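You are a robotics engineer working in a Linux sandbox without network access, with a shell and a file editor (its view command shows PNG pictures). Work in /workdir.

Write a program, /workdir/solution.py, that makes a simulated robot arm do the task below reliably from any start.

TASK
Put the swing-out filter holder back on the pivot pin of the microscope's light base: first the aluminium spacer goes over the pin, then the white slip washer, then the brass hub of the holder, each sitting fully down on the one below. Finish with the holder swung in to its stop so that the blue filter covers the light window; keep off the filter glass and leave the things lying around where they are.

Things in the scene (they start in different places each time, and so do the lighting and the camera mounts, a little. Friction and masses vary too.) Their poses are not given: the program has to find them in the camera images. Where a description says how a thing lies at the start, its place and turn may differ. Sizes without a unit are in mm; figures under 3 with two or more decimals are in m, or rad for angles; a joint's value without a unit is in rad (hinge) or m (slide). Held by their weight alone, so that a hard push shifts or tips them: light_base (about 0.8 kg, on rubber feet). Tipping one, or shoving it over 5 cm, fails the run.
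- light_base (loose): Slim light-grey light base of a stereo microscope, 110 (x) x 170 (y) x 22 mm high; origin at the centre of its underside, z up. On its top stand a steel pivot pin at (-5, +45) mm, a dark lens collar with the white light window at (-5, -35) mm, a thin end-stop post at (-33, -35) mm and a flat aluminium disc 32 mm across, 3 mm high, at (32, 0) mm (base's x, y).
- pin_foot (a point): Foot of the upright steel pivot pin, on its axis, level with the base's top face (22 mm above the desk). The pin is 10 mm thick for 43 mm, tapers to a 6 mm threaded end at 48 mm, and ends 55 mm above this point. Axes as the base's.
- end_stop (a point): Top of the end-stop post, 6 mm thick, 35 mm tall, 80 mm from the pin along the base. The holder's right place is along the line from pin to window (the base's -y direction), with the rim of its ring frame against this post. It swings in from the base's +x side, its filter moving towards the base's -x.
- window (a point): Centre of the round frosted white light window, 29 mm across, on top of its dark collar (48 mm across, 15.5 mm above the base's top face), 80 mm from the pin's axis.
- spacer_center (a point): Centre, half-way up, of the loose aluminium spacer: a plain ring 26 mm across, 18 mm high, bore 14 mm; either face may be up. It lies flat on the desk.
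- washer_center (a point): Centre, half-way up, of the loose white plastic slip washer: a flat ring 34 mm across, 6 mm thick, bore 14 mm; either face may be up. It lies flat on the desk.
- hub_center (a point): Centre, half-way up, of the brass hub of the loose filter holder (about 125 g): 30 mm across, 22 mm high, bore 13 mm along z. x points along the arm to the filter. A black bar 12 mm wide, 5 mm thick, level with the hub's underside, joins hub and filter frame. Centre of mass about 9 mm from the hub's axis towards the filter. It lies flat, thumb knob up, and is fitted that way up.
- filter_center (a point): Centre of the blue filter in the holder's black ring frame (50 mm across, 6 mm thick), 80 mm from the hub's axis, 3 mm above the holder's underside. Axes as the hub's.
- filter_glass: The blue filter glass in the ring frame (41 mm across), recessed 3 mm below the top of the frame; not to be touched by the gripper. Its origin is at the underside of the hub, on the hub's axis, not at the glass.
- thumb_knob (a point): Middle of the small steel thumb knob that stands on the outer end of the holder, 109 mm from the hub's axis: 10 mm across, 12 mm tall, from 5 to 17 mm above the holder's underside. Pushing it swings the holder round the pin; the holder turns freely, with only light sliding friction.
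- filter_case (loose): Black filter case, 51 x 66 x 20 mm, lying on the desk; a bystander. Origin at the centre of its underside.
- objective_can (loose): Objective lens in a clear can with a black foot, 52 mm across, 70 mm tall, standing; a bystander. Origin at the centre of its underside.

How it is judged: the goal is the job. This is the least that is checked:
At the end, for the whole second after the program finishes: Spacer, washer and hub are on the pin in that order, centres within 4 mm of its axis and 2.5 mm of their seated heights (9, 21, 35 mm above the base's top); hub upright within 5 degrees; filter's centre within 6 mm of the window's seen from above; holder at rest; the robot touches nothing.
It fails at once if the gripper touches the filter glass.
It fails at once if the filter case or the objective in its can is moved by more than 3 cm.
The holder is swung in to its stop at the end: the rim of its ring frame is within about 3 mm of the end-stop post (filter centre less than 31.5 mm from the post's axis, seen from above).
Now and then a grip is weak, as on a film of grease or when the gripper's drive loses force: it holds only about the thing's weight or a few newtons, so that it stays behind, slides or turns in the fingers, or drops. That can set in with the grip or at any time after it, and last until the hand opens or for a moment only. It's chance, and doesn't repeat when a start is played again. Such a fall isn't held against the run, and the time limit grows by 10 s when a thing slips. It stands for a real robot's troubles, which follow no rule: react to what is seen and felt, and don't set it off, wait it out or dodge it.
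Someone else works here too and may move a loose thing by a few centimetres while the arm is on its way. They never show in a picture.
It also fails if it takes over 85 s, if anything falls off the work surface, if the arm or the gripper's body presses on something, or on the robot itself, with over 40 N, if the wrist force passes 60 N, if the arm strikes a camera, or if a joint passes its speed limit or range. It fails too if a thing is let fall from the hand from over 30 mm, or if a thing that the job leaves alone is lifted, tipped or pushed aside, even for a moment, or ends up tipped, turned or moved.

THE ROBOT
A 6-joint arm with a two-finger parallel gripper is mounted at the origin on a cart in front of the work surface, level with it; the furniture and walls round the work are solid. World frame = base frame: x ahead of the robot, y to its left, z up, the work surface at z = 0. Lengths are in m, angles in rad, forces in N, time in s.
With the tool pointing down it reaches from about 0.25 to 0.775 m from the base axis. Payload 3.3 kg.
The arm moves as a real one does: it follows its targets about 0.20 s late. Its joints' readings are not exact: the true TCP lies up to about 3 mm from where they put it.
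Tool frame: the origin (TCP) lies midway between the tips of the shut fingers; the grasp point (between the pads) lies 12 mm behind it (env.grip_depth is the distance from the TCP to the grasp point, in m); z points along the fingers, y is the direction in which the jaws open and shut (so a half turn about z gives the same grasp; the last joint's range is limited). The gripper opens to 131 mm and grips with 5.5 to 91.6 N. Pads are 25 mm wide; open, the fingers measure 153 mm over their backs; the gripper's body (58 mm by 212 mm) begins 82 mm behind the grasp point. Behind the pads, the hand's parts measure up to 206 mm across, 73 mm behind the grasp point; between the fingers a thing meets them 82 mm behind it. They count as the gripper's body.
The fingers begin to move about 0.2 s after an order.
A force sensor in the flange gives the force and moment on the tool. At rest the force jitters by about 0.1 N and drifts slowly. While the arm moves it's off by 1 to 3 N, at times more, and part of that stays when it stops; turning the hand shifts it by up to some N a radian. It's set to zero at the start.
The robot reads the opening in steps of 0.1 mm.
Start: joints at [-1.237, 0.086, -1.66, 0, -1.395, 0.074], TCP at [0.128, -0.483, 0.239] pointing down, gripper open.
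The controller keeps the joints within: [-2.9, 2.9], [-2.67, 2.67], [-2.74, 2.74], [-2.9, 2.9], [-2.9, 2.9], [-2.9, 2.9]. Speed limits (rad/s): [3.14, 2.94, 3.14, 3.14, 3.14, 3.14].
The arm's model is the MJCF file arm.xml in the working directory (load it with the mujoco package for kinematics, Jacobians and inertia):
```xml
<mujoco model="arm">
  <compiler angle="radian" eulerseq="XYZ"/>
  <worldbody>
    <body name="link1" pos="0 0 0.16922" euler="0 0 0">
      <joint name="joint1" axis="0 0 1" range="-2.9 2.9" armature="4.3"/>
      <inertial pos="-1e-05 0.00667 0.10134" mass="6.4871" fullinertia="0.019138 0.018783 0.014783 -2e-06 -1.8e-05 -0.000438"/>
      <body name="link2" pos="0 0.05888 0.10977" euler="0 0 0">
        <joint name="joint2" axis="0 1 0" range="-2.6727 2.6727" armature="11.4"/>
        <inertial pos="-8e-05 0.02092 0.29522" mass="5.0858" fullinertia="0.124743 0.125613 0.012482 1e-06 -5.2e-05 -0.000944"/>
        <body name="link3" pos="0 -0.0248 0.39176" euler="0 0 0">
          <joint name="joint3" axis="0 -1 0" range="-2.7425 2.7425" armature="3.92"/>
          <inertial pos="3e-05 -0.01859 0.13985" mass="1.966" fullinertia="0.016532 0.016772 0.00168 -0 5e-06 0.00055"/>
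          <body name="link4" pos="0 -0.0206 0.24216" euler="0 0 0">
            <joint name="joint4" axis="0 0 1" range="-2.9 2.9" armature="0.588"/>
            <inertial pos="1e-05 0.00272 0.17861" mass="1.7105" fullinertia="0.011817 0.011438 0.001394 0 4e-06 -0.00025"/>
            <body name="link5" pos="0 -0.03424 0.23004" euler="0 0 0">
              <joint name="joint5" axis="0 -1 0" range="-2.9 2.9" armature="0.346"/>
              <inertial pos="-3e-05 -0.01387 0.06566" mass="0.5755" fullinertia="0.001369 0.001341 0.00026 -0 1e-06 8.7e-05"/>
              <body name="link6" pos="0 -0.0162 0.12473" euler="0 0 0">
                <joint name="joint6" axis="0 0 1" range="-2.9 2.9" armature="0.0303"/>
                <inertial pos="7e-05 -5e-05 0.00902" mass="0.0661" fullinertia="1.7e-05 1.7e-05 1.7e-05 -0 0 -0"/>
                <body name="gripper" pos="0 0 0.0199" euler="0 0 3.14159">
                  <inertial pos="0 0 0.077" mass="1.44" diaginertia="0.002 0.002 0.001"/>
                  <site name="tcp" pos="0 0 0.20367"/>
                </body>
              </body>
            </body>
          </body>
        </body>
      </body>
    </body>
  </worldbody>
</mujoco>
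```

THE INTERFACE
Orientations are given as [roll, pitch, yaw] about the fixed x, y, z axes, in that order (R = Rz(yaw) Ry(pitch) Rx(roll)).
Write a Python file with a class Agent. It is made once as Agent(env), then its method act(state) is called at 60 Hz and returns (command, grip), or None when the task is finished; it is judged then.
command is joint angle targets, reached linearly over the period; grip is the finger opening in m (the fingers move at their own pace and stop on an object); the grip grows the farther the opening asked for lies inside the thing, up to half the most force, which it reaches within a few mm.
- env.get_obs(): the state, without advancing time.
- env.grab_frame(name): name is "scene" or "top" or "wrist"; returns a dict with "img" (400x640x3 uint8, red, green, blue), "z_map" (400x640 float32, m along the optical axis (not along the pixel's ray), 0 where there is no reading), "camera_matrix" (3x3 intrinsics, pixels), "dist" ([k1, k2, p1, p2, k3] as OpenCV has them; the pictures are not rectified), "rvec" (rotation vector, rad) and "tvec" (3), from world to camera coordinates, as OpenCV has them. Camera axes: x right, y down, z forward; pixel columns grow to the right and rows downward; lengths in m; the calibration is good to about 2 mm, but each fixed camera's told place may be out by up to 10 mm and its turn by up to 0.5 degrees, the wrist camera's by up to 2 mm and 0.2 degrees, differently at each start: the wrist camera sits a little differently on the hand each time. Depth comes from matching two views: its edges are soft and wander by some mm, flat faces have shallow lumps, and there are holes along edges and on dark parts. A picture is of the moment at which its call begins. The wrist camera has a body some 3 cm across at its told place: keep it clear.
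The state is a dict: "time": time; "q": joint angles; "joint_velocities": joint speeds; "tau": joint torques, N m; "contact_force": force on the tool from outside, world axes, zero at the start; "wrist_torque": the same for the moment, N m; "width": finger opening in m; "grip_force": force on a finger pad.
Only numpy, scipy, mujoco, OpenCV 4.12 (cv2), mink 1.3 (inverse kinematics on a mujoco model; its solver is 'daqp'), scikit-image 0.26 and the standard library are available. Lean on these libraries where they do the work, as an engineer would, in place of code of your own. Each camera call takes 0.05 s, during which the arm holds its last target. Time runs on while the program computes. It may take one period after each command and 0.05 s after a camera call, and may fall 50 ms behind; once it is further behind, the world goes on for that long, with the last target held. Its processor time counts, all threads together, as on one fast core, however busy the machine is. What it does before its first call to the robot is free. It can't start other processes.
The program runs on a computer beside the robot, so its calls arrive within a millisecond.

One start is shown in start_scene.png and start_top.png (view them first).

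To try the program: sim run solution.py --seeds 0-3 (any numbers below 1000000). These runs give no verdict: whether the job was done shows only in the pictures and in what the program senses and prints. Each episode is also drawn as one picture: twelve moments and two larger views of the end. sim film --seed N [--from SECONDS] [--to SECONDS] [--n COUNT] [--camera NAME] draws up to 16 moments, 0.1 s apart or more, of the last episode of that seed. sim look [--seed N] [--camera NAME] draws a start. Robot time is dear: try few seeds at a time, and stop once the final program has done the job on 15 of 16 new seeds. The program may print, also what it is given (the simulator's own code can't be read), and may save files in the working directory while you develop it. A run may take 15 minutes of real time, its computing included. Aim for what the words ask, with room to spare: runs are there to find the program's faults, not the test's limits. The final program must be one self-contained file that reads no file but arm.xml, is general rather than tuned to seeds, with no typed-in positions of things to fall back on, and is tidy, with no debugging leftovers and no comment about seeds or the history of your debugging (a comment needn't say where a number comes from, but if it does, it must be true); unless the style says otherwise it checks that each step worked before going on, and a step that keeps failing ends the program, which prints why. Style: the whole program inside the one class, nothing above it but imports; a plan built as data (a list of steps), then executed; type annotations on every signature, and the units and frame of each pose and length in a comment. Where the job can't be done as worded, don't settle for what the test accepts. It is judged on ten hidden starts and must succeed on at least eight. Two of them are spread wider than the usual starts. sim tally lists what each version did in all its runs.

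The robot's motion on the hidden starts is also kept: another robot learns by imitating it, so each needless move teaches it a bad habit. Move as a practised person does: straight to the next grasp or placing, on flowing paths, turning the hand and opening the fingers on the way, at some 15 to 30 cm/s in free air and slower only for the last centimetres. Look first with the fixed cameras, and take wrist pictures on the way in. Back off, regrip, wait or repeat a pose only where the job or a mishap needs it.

View /workdir/start_scene.png

View /workdir/start_top.png

```bash
cd /workdir; ls -la; cat arm.xml | head -5; sim --help; sim run --help; sim film --help; sim look --help; nproc; python3 --version
```

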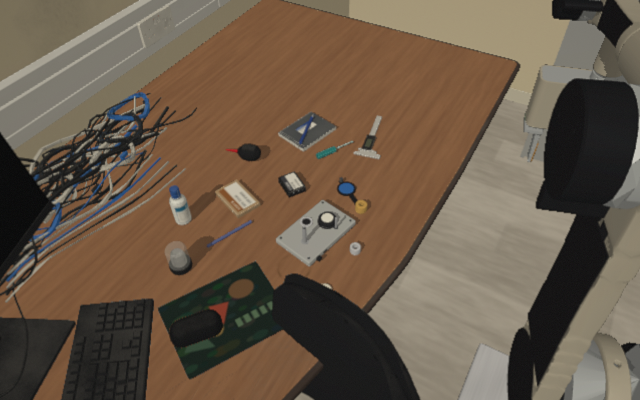

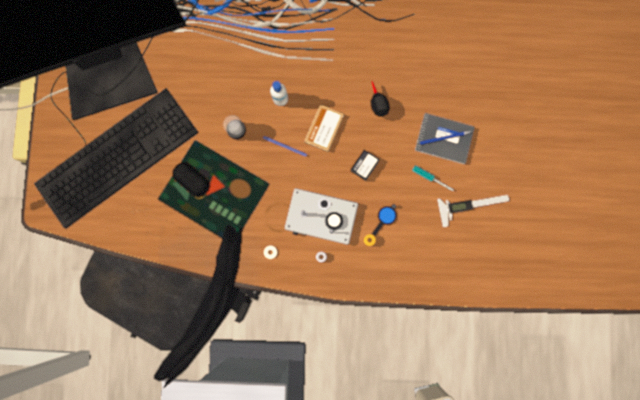

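```text
total 744
drwxr-xr-x  3 agent agent   4096 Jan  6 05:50 .
drwxr-xr-x 23 root  root    4096 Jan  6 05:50 ..
-rw-r--r--  1 agent agent   2087 Jan  1  1970 arm.xml
drwxr-xr-x  2 agent agent   4096 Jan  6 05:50 pics
-rw-r--r--  1 agent agent 325064 Jan  1  1970 start_scene.png
-rw-r--r--  1 agent agent 414187 Jan  1  1970 start_top.png
<mujoco model="arm">
  <compiler angle="radian" eulerseq="XYZ"/>
  <worldbody>
    <body name="link1" pos="0 0 0.16922" euler="0 0 0">
      <joint name="joint1" axis="0 0 1" range="-2.9 2.9" armature="4.3"/>
usage: sim [-h] {run,look,film,tally} ...

positional arguments:
  {run,look,film,tally}

options:
  -h, --help            show this help message and exit
usage: sim run [-h] [--seeds SEEDS] [--film] program

positional arguments:
  program

options:
  -h, --help     show this help message and exit
  --seeds SEEDS
  --film
usage: sim film [-h] [--seed SEED] [--from START] [--to STOP] [--n N]
                [--camera CAMERA]

options:
  -h, --help       show this help message and exit
  --seed SEED
  --from START
  --to STOP
  --n N
  --camera CAMERA
usage: sim look [-h] [--seed SEED] [--camera CAMERA]

options:
  -h, --help       show this help message and exit
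  --seed SEED
  --camera CAMERA
4
Python 3.13.15
```

```bash
cd /workdir; for s in 1 2 3; do sim look --seed $s --camera top; done; sim look --seed 1 --camera wrist; sim look --seed 1; ls pics; sim tally
```

```text
picture: /workdir/pics/look_1.png
picture: /workdir/pics/look_2.png
picture: /workdir/pics/look_3.png
picture: /workdir/pics/look_4.png
picture: /workdir/pics/look_5.png
look_1.png
look_2.png
look_3.png
look_4.png
look_5.png
no runs yet
```

```bash
cd /workdir; python3 -c "
import cv2,numpy as np
ims=[cv2.imread(f'pics/look_{i}.png') for i in range(1,6)]
print([i.shape for i in ims])
ims=[cv2.resize(i,(640,400)) for i in ims]+[np.zeros((400,640,3),np.uint8)]
cv2.imwrite('m.png',np.vstack([np.hstack(ims[i:i+2]) for i in (0,2,4)]))"
```

View /workdir/m.png

```text
[(400, 640, 3), (400, 640, 3), (400, 640, 3), (400, 640, 3), (400, 640, 3)]
```

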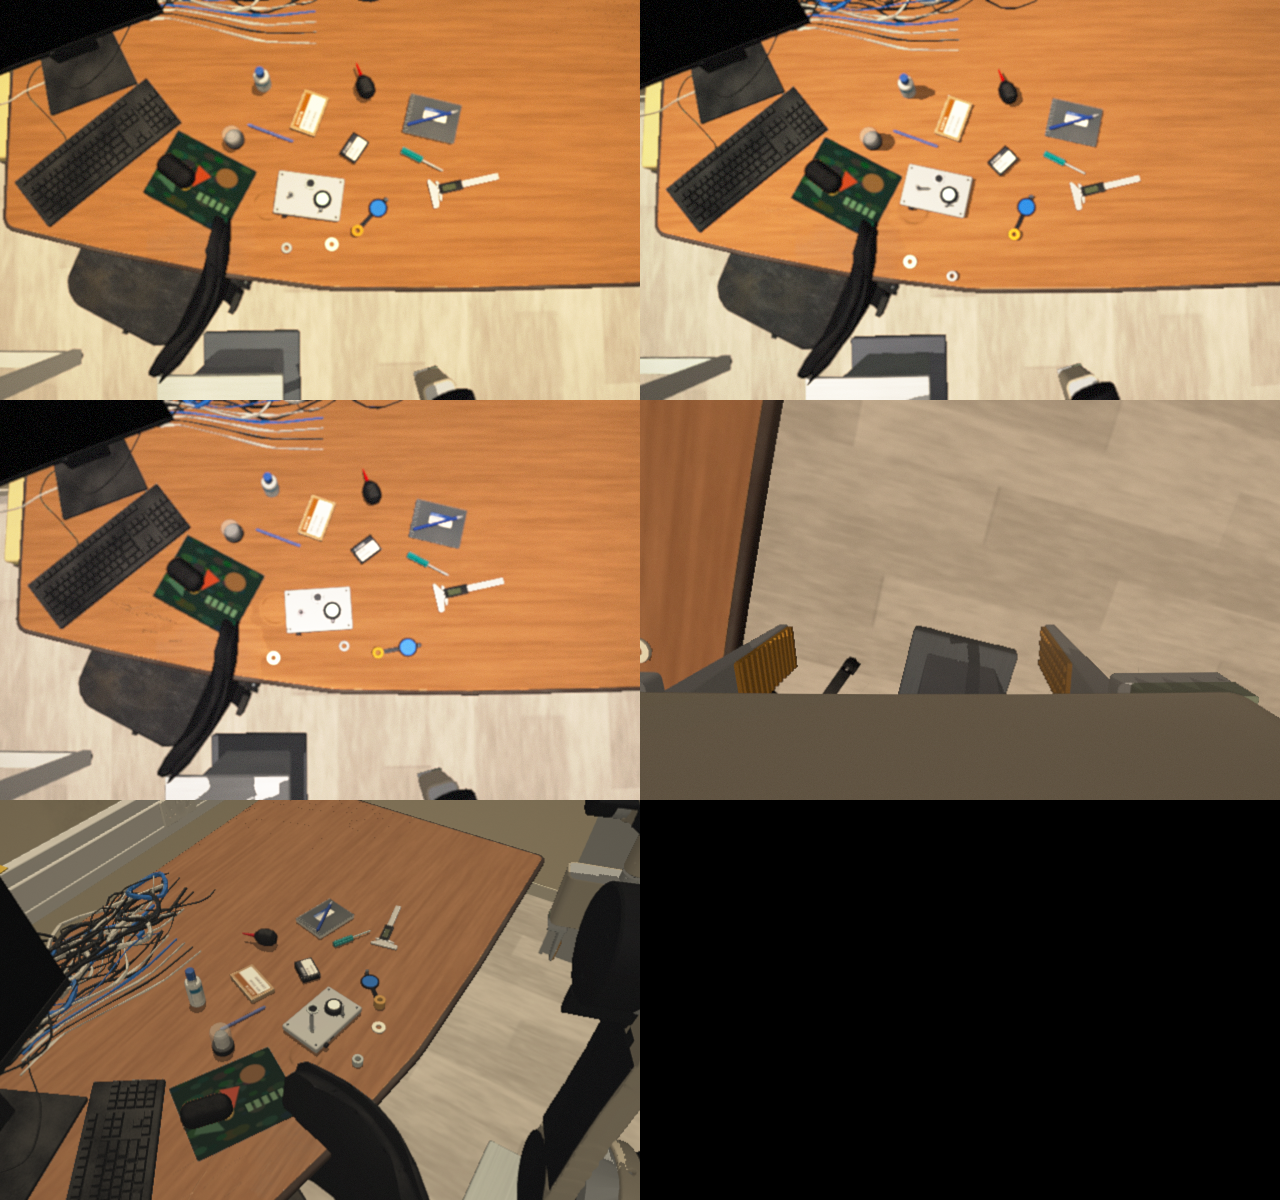

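```bash
cd /workdir; mkdir -p data; cat > grab.py <<'E'
import numpy as np, pickle, time, os
class Agent:
    def __init__(s, env):
        s.env=env
        d={n:env.grab_frame(n) for n in ("top","scene","wrist")}
        d['obs']=env.get_obs()
        print(d['obs'], env.grip_depth, [a for a in dir(env) if not a.startswith('_')])
        pickle.dump(d,open(f"/workdir/data/start_{time.time_ns()}.pkl","wb"))
    def act(s,state): return None
E
sim run grab.py --seeds 0-7; ls data pics
```

```text
seed 0: ran (1.45 s)
  peaks (forces smoothed over 0.04 s; joint_speed as a share of its limit): {'wrist_N': 0.03, 'joint_speed': 0.0}
  printed:
    {'time': 0.15, 'q': array([-1.23700522e+00,  8.64932592e-02, -1.66078388e+00,  1.18586144e-04,
           -1.39520633e+00,  7.40143906e-02]), 'joint_velocities': array([ 1.35498631e-04, -5.19913494e-04, -4.07945646e-04,  4.67170811e-05,
           -3.45932373e-04, -2.88152119e-04]), 'tau': array([ 4.48719711e-02, -2.92905914e+01,  1.91059254e+01, -9.54790367e-01,
            2.29286771e-03, -1.77073724e-02]), 'contact_force': array([-0.02581796,  0.09275644, -0.07185322]), 'wrist_torque': array([ 0.00542382, -0.00213647, -0.00214006]), 'grip_force': 0.0, 'width': 0.131145} 0.0115 ['IKError', 'get_obs', 'grab_frame', 'grip_depth']
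seed 1: ran (1.45 s)
  peaks (forces smoothed over 0.04 s; joint_speed as a share of its limit): {'wrist_N': 0.03, 'joint_speed': 0.0}
  printed:
    {'time': 0.15, 'q': array([-1.23700140e+00,  8.64948318e-02, -1.66079358e+00,  1.20450962e-04,
           -1.39521833e+00,  7.39990933e-02]), 'joint_velocities': array([-0.00047633, -0.00063658,  0.00012238, -0.00075027, -0.00112397,
            0.00035386]), 'tau': array([-2.82431440e-02, -2.93284635e+01,  1.91473572e+01, -9.52688637e-01,
            1.70285902e-02,  3.25077782e-02]), 'contact_force': array([ 0.08495375, -0.01590844,  0.00306782]), 'wrist_torque': array([-0.00170992,  0.00226853, -0.00228934]), 'grip_force': 0.0, 'width': 0.131145} 0.0115 ['IKError', 'get_obs', 'grab_frame', 'grip_depth']
seed 2: ran (1.45 s)
  peaks (forces smoothed over 0.04 s; joint_speed as a share of its limit): {'wrist_N': 0.03, 'joint_speed': 0.0}
  printed:
    {'time': 0.15, 'q': array([-1.23699668e+00,  8.65054988e-02, -1.66079097e+00,  1.12787883e-04,
           -1.39520649e+00,  7.40055712e-02]), 'joint_velocities': array([-5.80467639e-04, -3.54359024e-04,  7.22109489e-04, -1.28870730e-04,
           -1.51137990e-05, -2.37242303e-04]), 'tau': array([-2.27992936e-02, -2.93556114e+01,  1.91214456e+01, -9.80214184e-01,
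           -2.09483264e-03, -3.67082149e-02]), 'contact_force': array([-0.07544523,  0.01705498,  0.03174463]), 'wrist_torque': array([ 0.00080115,  0.00101264, -0.00320016]), 'grip_force': 0.0, 'width': 0.131145} 0.0115 ['IKError', 'get_obs', 'grab_frame', 'grip_depth']
seed 3: ran (1.45 s)
  peaks (forces smoothed over 0.04 s; joint_speed as a share of its limit): {'wrist_N': 0.03, 'joint_speed': 0.0}
  printed:
    {'time': 0.15, 'q': array([-1.23699963e+00,  8.65052400e-02, -1.66078872e+00,  1.14326278e-04,
           -1.39520001e+00,  7.39912059e-02]), 'joint_velocities': array([-5.41961762e-04,  1.95786238e-04,  5.57222654e-04, -5.87961452e-05,
            2.45405399e-04, -5.40602943e-04]), 'tau': array([-2.34527674e-02, -2.93382418e+01,  1.91282828e+01, -9.94517694e-01,
            1.37603315e-02,  1.15750743e-02]), 'contact_force': array([ 0.02722659, -0.05633309, -0.12034475]), 'wrist_torque': array([-0.00203688, -0.00618635,  0.00162431]), 'grip_force': 0.0, 'width': 0.131145} 0.0115 ['IKError', 'get_obs', 'grab_frame', 'grip_depth']
seed 4: ran (1.45 s)
  peaks (forces smoothed over 0.04 s; joint_speed as a share of its limit): {'wrist_N': 0.03, 'joint_speed': 0.0}
  printed:
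    {'time': 0.15, 'q': array([-1.23699061e+00,  8.64939368e-02, -1.66079045e+00,  1.16005337e-04,
           -1.39520245e+00,  7.40001187e-02]), 'joint_velocities': array([ 7.11348918e-04, -9.86177448e-05,  1.21750912e-03, -4.88186588e-04,
           -1.74009311e-04,  1.47858119e-04]), 'tau': array([ 1.42224110e-02, -2.93200368e+01,  1.91516582e+01, -9.44832480e-01,
            1.44165345e-02,  1.28324140e-02]), 'contact_force': array([ 0.10797398, -0.04338017,  0.13822141]), 'wrist_torque': array([ 0.00182678, -0.00040758,  0.00203393]), 'grip_force': 0.0, 'width': 0.131145} 0.0115 ['IKError', 'get_obs', 'grab_frame', 'grip_depth']
seed 5: ran (1.45 s)
  peaks (forces smoothed over 0.04 s; joint_speed as a share of its limit): {'wrist_N': 0.03, 'joint_speed': 0.0}
  printed:
    {'time': 0.15, 'q': array([-1.23699596e+00,  8.64903239e-02, -1.66079369e+00,  1.10838966e-04,
           -1.39519860e+00,  7.39868879e-02]), 'joint_velocities': array([ 0.00019161, -0.00041426,  0.0002197 ,  0.00062934,  0.00034072,
           -0.00031829]), 'tau': array([-2.49344199e-03, -2.93384449e+01,  1.91333589e+01, -9.78357436e-01,
           -7.02143374e-03,  4.06551676e-03]), 'contact_force': array([-0.1630491 , -0.18015367,  0.09430598]), 'wrist_torque': array([-0.00473775, -0.00292063, -0.00254085]), 'grip_force': 0.0, 'width': 0.131145} 0.0115 ['IKError', 'get_obs', 'grab_frame', 'grip_depth']
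seed 6: ran (1.45 s)
  peaks (forces smoothed over 0.04 s; joint_speed as a share of its limit): {'wrist_N': 0.03, 'joint_speed': 0.0}
  printed:
    {'time': 0.15, 'q': array([-1.23699984e+00,  8.64964492e-02, -1.66079836e+00,  1.19335100e-04,
           -1.39519857e+00,  7.40089237e-02]), 'joint_velocities': array([-0.00055076,  0.00029554, -0.00036193,  0.00027846, -0.00084762,
           -0.00010145]), 'tau': array([ 7.23732957e-03, -2.93710652e+01,  1.91317898e+01, -9.63282388e-01,
           -2.59763699e-03, -5.26965085e-03]), 'contact_force': array([ 0.10767935,  0.02381137, -0.1447234 ]), 'wrist_torque': array([-0.00406786, -0.00082747,  0.00152528]), 'grip_force': 0.0, 'width': 0.131145} 0.0115 ['IKError', 'get_obs', 'grab_frame', 'grip_depth']
seed 7: ran (1.45 s)
  peaks (forces smoothed over 0.04 s; joint_speed as a share of its limit): {'wrist_N': 0.03, 'joint_speed': 0.0}
  printed:
    {'time': 0.15, 'q': array([-1.23699136e+00,  8.64927049e-02, -1.66079224e+00,  1.10945239e-04,
           -1.39521000e+00,  7.39996725e-02]), 'joint_velocities': array([ 7.83654750e-04,  1.47199513e-04,  3.88658622e-04, -2.11408843e-05,
           -7.19098475e-04,  3.74045933e-04]), 'tau': array([-3.18026720e-03, -2.93594303e+01,  1.91386172e+01, -9.58211725e-01,
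            1.00006863e-02, -3.25219874e-02]), 'contact_force': array([-0.07546134, -0.05969237, -0.20872051]), 'wrist_torque': array([ 0.00127531, -0.00168503,  0.00911286]), 'grip_force': 0.0, 'width': 0.131145} 0.0115 ['IKError', 'get_obs', 'grab_frame', 'grip_depth']
8 run
data:
start_1799214654884320539.pkl
start_1799214654912299454.pkl
start_1799214655401683204.pkl
start_1799214656698055782.pkl
start_1799214662192458347.pkl
start_1799214662442663366.pkl
start_1799214662587733697.pkl
start_1799214663673716656.pkl

pics:
look_1.png
look_2.png
look_3.png
look_4.png
look_5.png
```

```bash
cd /workdir; cat > u.py <<'E'
import numpy as np, cv2, pickle, glob, mujoco
np.set_printoptions(precision=4,suppress=True,linewidth=150)
m=mujoco.MjModel.from_xml_path('arm.xml'); dd=mujoco.MjData(m)
def fk(q):
    dd.qpos[:]=q; mujoco.mj_kinematics(m,dd); return dd.site_xpos[0].copy(), dd.site_xmat[0].reshape(3,3).copy()
def cam(f):
    R=cv2.Rodrigues(np.array(f['rvec'],float))[0]; return R, -R.T@np.array(f['tvec'])
def cloud(f):
    R,c=cam(f); uv=np.stack(np.meshgrid(np.arange(640.),np.arange(400.)),-1).reshape(-1,1,2)
    n=cv2.undistortPoints(uv,np.array(f['camera_matrix']),np.array(f['dist'])).reshape(400,640,2)
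    P=np.concatenate([n,np.ones((400,640,1))],-1)*f['z_map'][...,None]
    P=P@R+c; P[f['z_map']==0]=np.nan; return P
def ortho(f,z,x0,x1,y0,y1,res):
    xs=np.arange(x1,x0,-res); ys=np.arange(y1,y0,-res)
    X,Y=np.meshgrid(xs,ys,indexing='ij'); P=np.stack([X,Y,X*0+z],-1)
    uv=cv2.projectPoints(P.reshape(-1,3),np.array(f['rvec']),np.array(f['tvec']),np.array(f['camera_matrix']),np.array(f['dist']))[0].reshape(*X.shape,2).astype('f')
    return cv2.remap(f['img'],uv,None,cv2.INTER_CUBIC)
E
python3 -c "
from u import *
ims=[]
for i,p in enumerate(sorted(glob.glob('data/start*'))):
    d=pickle.load(open(p,'rb'))
    p,Rt=fk(d['obs']['q'])
    for n in ('top','scene','wrist'):
        f=d[n]; R,c=cam(f)
        if i<2: print(n,f['camera_matrix'],f['dist'],c,R,sep='\n')
    print('wrist in tool',Rt.T@(c-p),(R@Rt).ravel())
    ims.append(ortho(d['top'],0.01,0.25,0.7,-0.3,0.3,0.001))
    if i==0:
        o=[]
        for n in ('top','scene'):
            P=cloud(d[n]); o.append(cv2.applyColorMap(np.clip((np.nan_to_num(P[...,2],nan=-1)+.02)/.1*255,0,255).astype('uint8'),cv2.COLORMAP_TURBO))
        cv2.imwrite('h.png',cv2.resize(np.vstack(o),None,fx=2,fy=2,interpolation=0))
        P=cloud(d['top']); k=(P[...,2]>0.04)&(P[...,0]>0.1)&(P[...,0]<0.6)&(P[...,1]>0.1)
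        for x in np.arange(.1,.6,.05):
            print(round(x,2),[ round(float(np.max(P[k&(abs(P[...,0]-x-.025)<.025)&(abs(P[...,1]-y-.025)<.025)][:,2],initial=0)),2) for y in np.arange(.1,.5,.05)])
print(p,Rt)
cv2.imwrite('m.png',np.vstack([np.hstack(ims[i:i+3]) for i in (0,3)]+[np.hstack(ims[6:]+[ims[0]*0])])[...,::-1])
"
```

View /workdir/m.png

View /workdir/h.png

```text
top
[[532.4986   0.     323.7603]
 [  0.     532.4986 200.3018]
 [  0.       0.       1.    ]]
[-0.0733  0.      0.      0.      0.    ]
[ 0.4394 -0.265   1.3973]
[[-0.0299 -0.9995 -0.0074]
 [-0.9924  0.0306 -0.1193]
 [ 0.1195  0.0038 -0.9928]]
scene
[[511.8496   0.     318.7391]
 [  0.     511.8496 197.8091]
 [  0.       0.       1.    ]]
[0.0063 0.     0.     0.     0.    ]
[0.1653 0.4076 0.9727]
[[-0.8475 -0.5307 -0.001 ]
 [-0.3996  0.6393 -0.657 ]
 [ 0.3493 -0.5564 -0.7539]]
wrist
[[361.6464   0.     319.2879]
 [  0.     361.6464 196.0328]
 [  0.       0.       1.    ]]
[-0.0317  0.      0.      0.      0.    ]
[ 0.1246 -0.557   0.4218]
[[-0.9666 -0.2565 -0.0001]
 [-0.2491  0.9387  0.2385]
 [-0.0611  0.2305 -0.9712]]
wrist in tool [ 0.0704  0.0226 -0.1838] [-0.0004  1.      0.0001 -0.9714 -0.0004 -0.2376 -0.2376 -0.0001  0.9714]
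0.1 [0.0, 0.0, 0.0, 0.0, 0.0, 0.0, 0.0, 0.0]
0.15 [0.14, 0.04, 0.0, 0.0, 0.0, 0.0, 0.0, 0.0]
0.2 [0.15, 0.0, 0.0, 0.0, 0.0, 0.0, 0.0, 0.0]
0.25 [0.09, 0.0, 0.0, 0.0, 0.0, 0.0, 0.0, 0.0]
0.3 [0.0, 0.0, 0.0, 0.0, 0.0, 0.0, 0.0, 0.0]
0.35 [0.0, 0.0, 0.0, 0.0, 0.0, 0.0, 0.0, 0.0]
0.4 [0.0, 0.0, 0.0, 0.0, 0.0, 0.0, 0.0, 0.0]
0.45 [0.0, 0.0, 0.0, 0.0, 0.0, 0.0, 0.0, 0.0]
0.5 [0.0, 0.0, 0.0, 0.0, 0.0, 0.0, 0.0, 0.0]
0.55 [0.0, 0.0, 0.0, 0.0, 0.0, 0.0, 0.04, 0.0]
top
[[532.4986   0.     323.7603]
 [  0.     532.4986 200.3018]
 [  0.       0.       1.    ]]
[-0.0733  0.      0.      0.      0.    ]
[ 0.4542 -0.2652  1.3914]
[[-0.0123 -0.9999 -0.0017]
 [-0.9945  0.0124 -0.1042]
 [ 0.1043  0.0004 -0.9945]]
scene
[[511.8496   0.     318.7391]
 [  0.     511.8496 197.8091]
 [  0.       0.       1.    ]]
[0.0063 0.     0.     0.     0.    ]
[0.1762 0.4202 0.9773]
[[-0.8369 -0.5472  0.0149]
 [-0.4194  0.6234 -0.6599]
 [ 0.3519 -0.5585 -0.7512]]
wrist
[[361.6464   0.     319.2879]
 [  0.     361.6464 196.0328]
 [  0.       0.       1.    ]]
[-0.0317  0.      0.      0.      0.    ]
[ 0.1246 -0.557   0.4218]
[[-0.9666 -0.2565 -0.0001]
 [-0.2491  0.9387  0.2385]
 [-0.0611  0.2305 -0.9712]]
wrist in tool [ 0.0704  0.0226 -0.1838] [-0.0004  1.      0.0001 -0.9714 -0.0004 -0.2376 -0.2376 -0.0001  0.9714]
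wrist in tool [ 0.0704  0.0226 -0.1838] [-0.0004  1.      0.     -0.9714 -0.0004 -0.2376 -0.2376 -0.0001  0.9714]
wrist in tool [ 0.0704  0.0226 -0.1838] [-0.0004  1.      0.     -0.9714 -0.0004 -0.2376 -0.2376 -0.0001  0.9714]
wrist in tool [ 0.0704  0.0226 -0.1838] [-0.0004  1.      0.     -0.9714 -0.0004 -0.2376 -0.2376 -0.0001  0.9714]
wrist in tool [ 0.0704  0.0226 -0.1838] [-0.0004  1.      0.     -0.9714 -0.0004 -0.2376 -0.2376 -0.0001  0.9714]
wrist in tool [ 0.0704  0.0226 -0.1838] [-0.0004  1.      0.0001 -0.9714 -0.0004 -0.2376 -0.2376 -0.0002  0.9714]
wrist in tool [ 0.0704  0.0226 -0.1838] [-0.0004  1.      0.0001 -0.9714 -0.0004 -0.2376 -0.2376 -0.0002  0.9714]
[ 0.1284 -0.483   0.2381] [[ 0.2569 -0.9664 -0.0002]
 [-0.9664 -0.2569  0.0009]
 [-0.0009 -0.     -1.    ]]
```

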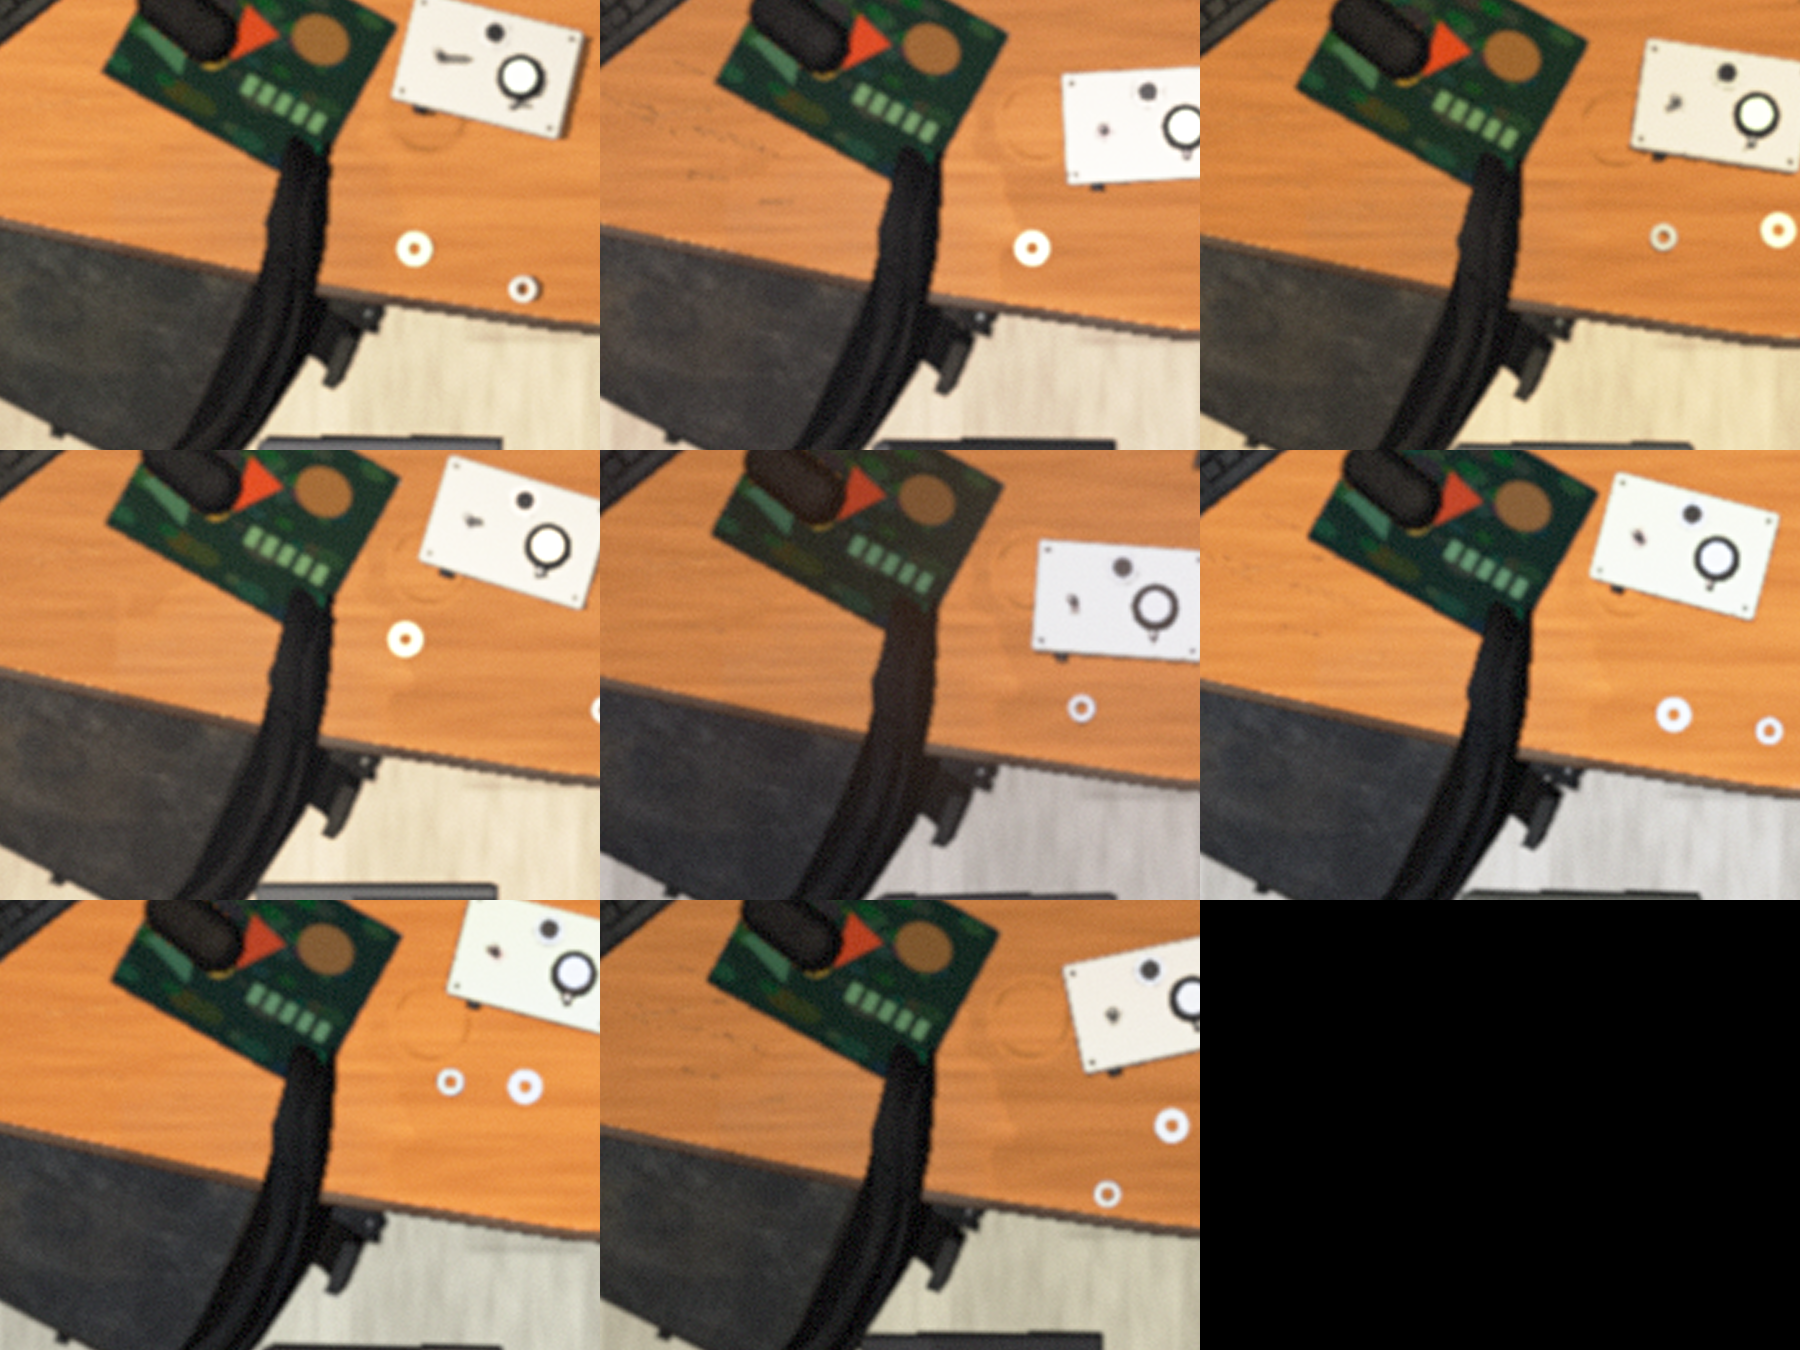

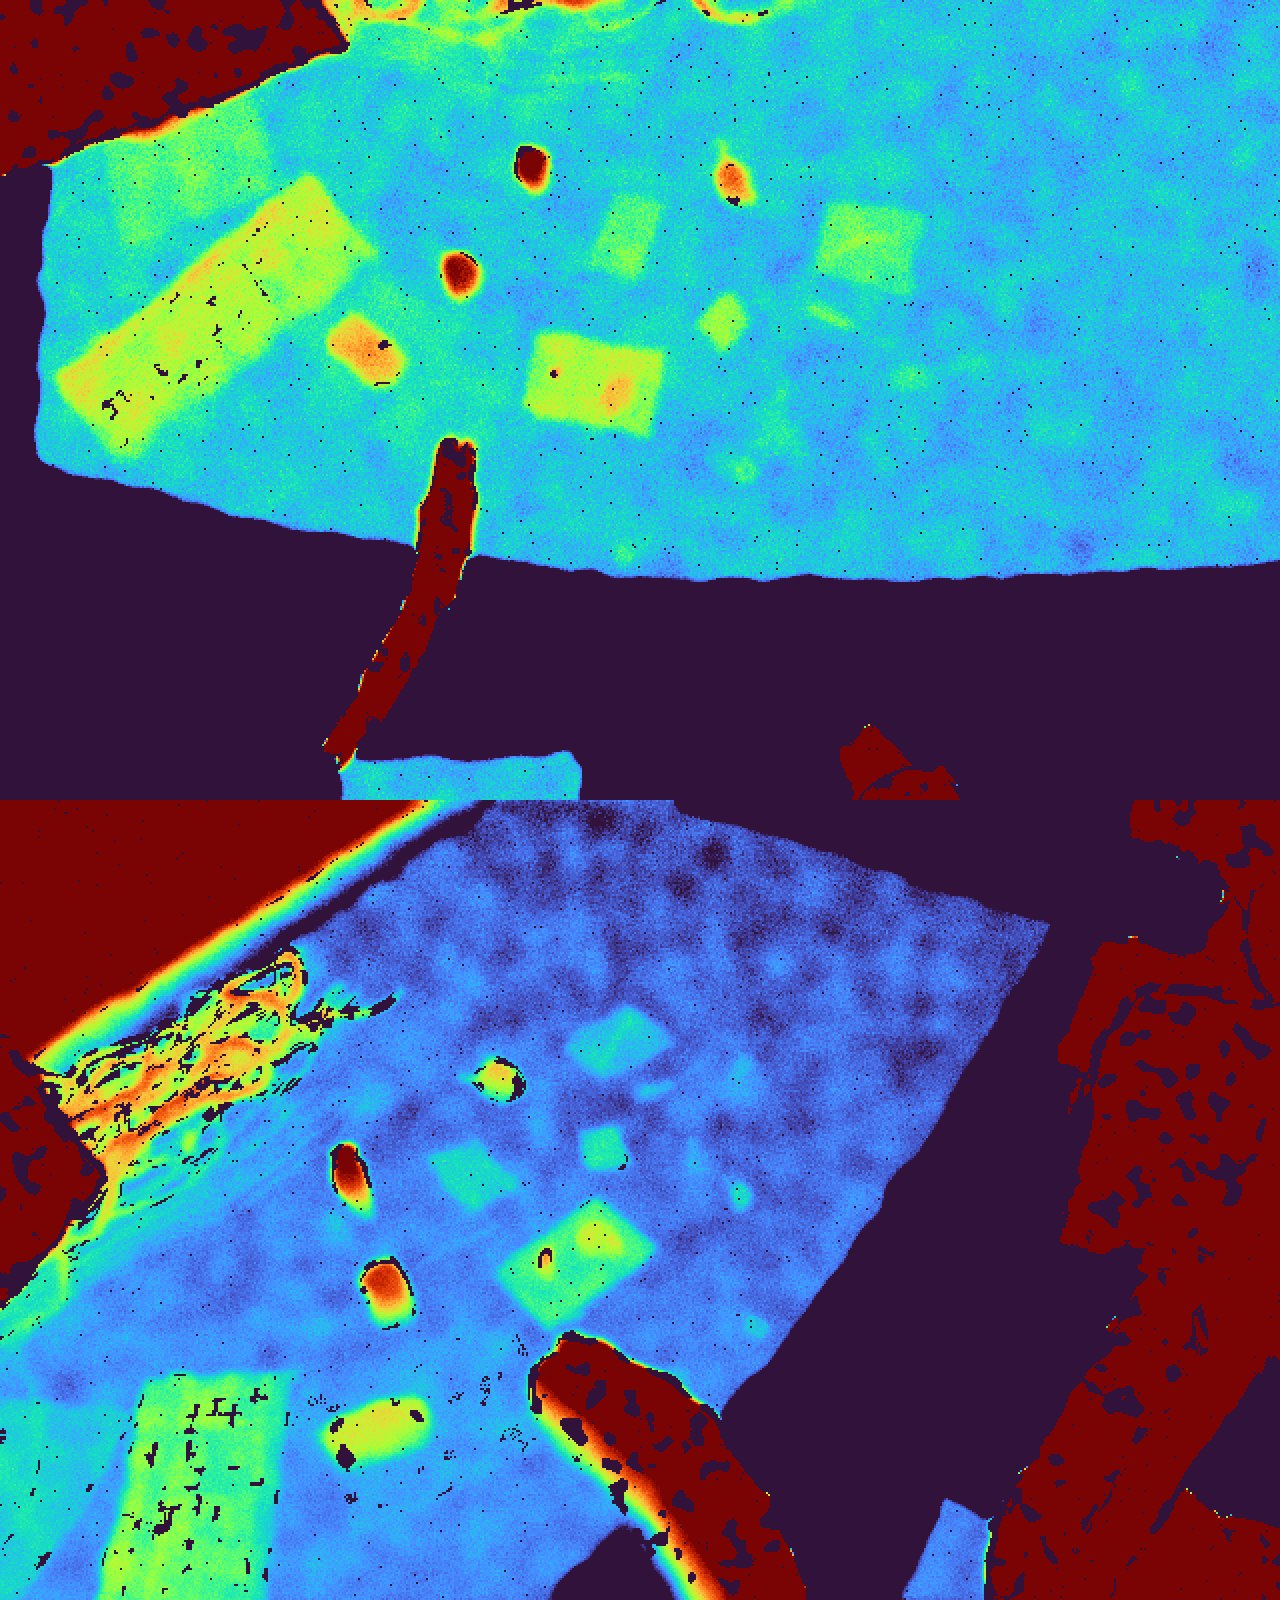

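```bash
cd /workdir; python3 -c "
from u import *
ims=[]
for i,p in enumerate(sorted(glob.glob('data/start*'))):
    d=pickle.load(open(p,'rb'))
    ims.append(ortho(d['top'],0.01,0.25,0.75,-0.6,0.0,0.001))
    if i in (0,3):
        P=cloud(d['top']); k=(P[...,2]>0.04)
        print('    ',np.arange(-.1,.2,.02))
        for x in np.arange(.1,.6,.03):
            print(round(x,2),np.array([ round(float(np.max(P[k&(abs(P[...,0]-x)<.015)&(abs(P[...,1]-y)<.01)][:,2],initial=0)),2) for y in np.arange(-.1,.2,.02)]))
cv2.imwrite('m.png',np.vstack([np.hstack(ims[i:i+3]) for i in (0,3)]+[np.hstack(ims[6:]+[ims[0]*0])])[...,::-1])
"
```

View /workdir/m.png

```text
     [-0.1  -0.08 -0.06 -0.04 -0.02  0.    0.02  0.04  0.06  0.08  0.1   0.12  0.14  0.16  0.18  0.2 ]
0.1 [0. 0. 0. 0. 0. 0. 0. 0. 0. 0. 0. 0. 0. 0. 0. 0.]
0.13 [0. 0. 0. 0. 0. 0. 0. 0. 0. 0. 0. 0. 0. 0. 0. 0.]
0.16 [0.   0.   0.   0.   0.   0.   0.   0.   0.   0.   0.   0.09 0.07 0.   0.   0.  ]
0.19 [0.   0.   0.   0.   0.   0.   0.   0.   0.   0.   0.15 0.14 0.12 0.04 0.   0.  ]
0.22 [0.   0.   0.   0.   0.   0.   0.   0.   0.15 0.15 0.15 0.14 0.   0.   0.   0.  ]
0.25 [0.   0.   0.   0.   0.   0.   0.   0.16 0.16 0.15 0.15 0.04 0.   0.   0.   0.  ]
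0.28 [0.   0.   0.   0.   0.   0.   0.15 0.15 0.16 0.15 0.1  0.   0.   0.   0.   0.  ]
0.31 [0.   0.   0.   0.   0.   0.14 0.16 0.16 0.15 0.11 0.04 0.   0.   0.   0.   0.  ]
0.34 [0.   0.   0.   0.   0.   0.16 0.16 0.15 0.11 0.   0.   0.   0.   0.   0.   0.  ]
0.37 [0.   0.   0.   0.   0.15 0.16 0.16 0.13 0.05 0.   0.   0.   0.   0.   0.   0.  ]
0.4 [0.   0.   0.   0.15 0.15 0.15 0.14 0.11 0.   0.   0.   0.   0.   0.   0.   0.  ]
0.43 [0.   0.   0.   0.16 0.16 0.15 0.13 0.05 0.   0.   0.   0.   0.   0.   0.   0.  ]
0.46 [0.   0.   0.   0.16 0.16 0.15 0.13 0.06 0.   0.   0.   0.   0.   0.   0.   0.  ]
0.49 [0.   0.   0.   0.16 0.16 0.15 0.1  0.05 0.   0.   0.   0.   0.   0.   0.   0.  ]
0.52 [0.   0.   0.   0.14 0.14 0.13 0.06 0.   0.   0.   0.   0.   0.   0.   0.   0.  ]
0.55 [0.   0.   0.   0.11 0.1  0.11 0.05 0.   0.   0.   0.   0.   0.   0.   0.   0.  ]
0.58 [0. 0. 0. 0. 0. 0. 0. 0. 0. 0. 0. 0. 0. 0. 0. 0.]
     [-0.1  -0.08 -0.06 -0.04 -0.02  0.    0.02  0.04  0.06  0.08  0.1   0.12  0.14  0.16  0.18  0.2 ]
0.1 [0. 0. 0. 0. 0. 0. 0. 0. 0. 0. 0. 0. 0. 0. 0. 0.]
0.13 [0. 0. 0. 0. 0. 0. 0. 0. 0. 0. 0. 0. 0. 0. 0. 0.]
0.16 [0.   0.   0.   0.   0.   0.   0.   0.   0.   0.   0.   0.1  0.08 0.07 0.   0.  ]
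0.19 [0.   0.   0.   0.   0.   0.   0.   0.   0.   0.06 0.15 0.14 0.13 0.08 0.   0.  ]
0.22 [0.   0.   0.   0.   0.   0.   0.   0.   0.17 0.16 0.16 0.15 0.12 0.   0.   0.  ]
0.25 [0.   0.   0.   0.   0.   0.   0.   0.16 0.16 0.16 0.16 0.   0.   0.   0.   0.  ]
0.28 [0.   0.   0.   0.   0.   0.   0.15 0.16 0.16 0.15 0.   0.   0.   0.   0.   0.  ]
0.31 [0.   0.   0.   0.   0.   0.15 0.16 0.16 0.15 0.1  0.   0.   0.   0.   0.   0.  ]
0.34 [0.   0.   0.   0.   0.15 0.16 0.16 0.15 0.12 0.   0.   0.   0.   0.   0.   0.  ]
0.37 [0.   0.   0.   0.   0.16 0.16 0.15 0.12 0.05 0.   0.   0.   0.   0.   0.   0.  ]
0.4 [0.   0.   0.   0.16 0.16 0.16 0.13 0.   0.   0.   0.   0.   0.   0.   0.   0.  ]
0.43 [0.   0.   0.   0.16 0.16 0.15 0.11 0.04 0.   0.   0.   0.   0.   0.   0.   0.  ]
0.46 [0.   0.   0.   0.16 0.16 0.15 0.06 0.   0.   0.   0.   0.   0.   0.   0.   0.  ]
0.49 [0.   0.   0.   0.16 0.16 0.15 0.05 0.   0.   0.   0.   0.   0.   0.   0.   0.  ]
0.52 [0.   0.   0.   0.15 0.15 0.14 0.   0.   0.   0.   0.   0.   0.   0.   0.   0.  ]
0.55 [0.   0.   0.   0.1  0.13 0.11 0.05 0.   0.   0.   0.   0.   0.   0.   0.   0.  ]
0.58 [0. 0. 0. 0. 0. 0. 0. 0. 0. 0. 0. 0. 0. 0. 0. 0.]
```

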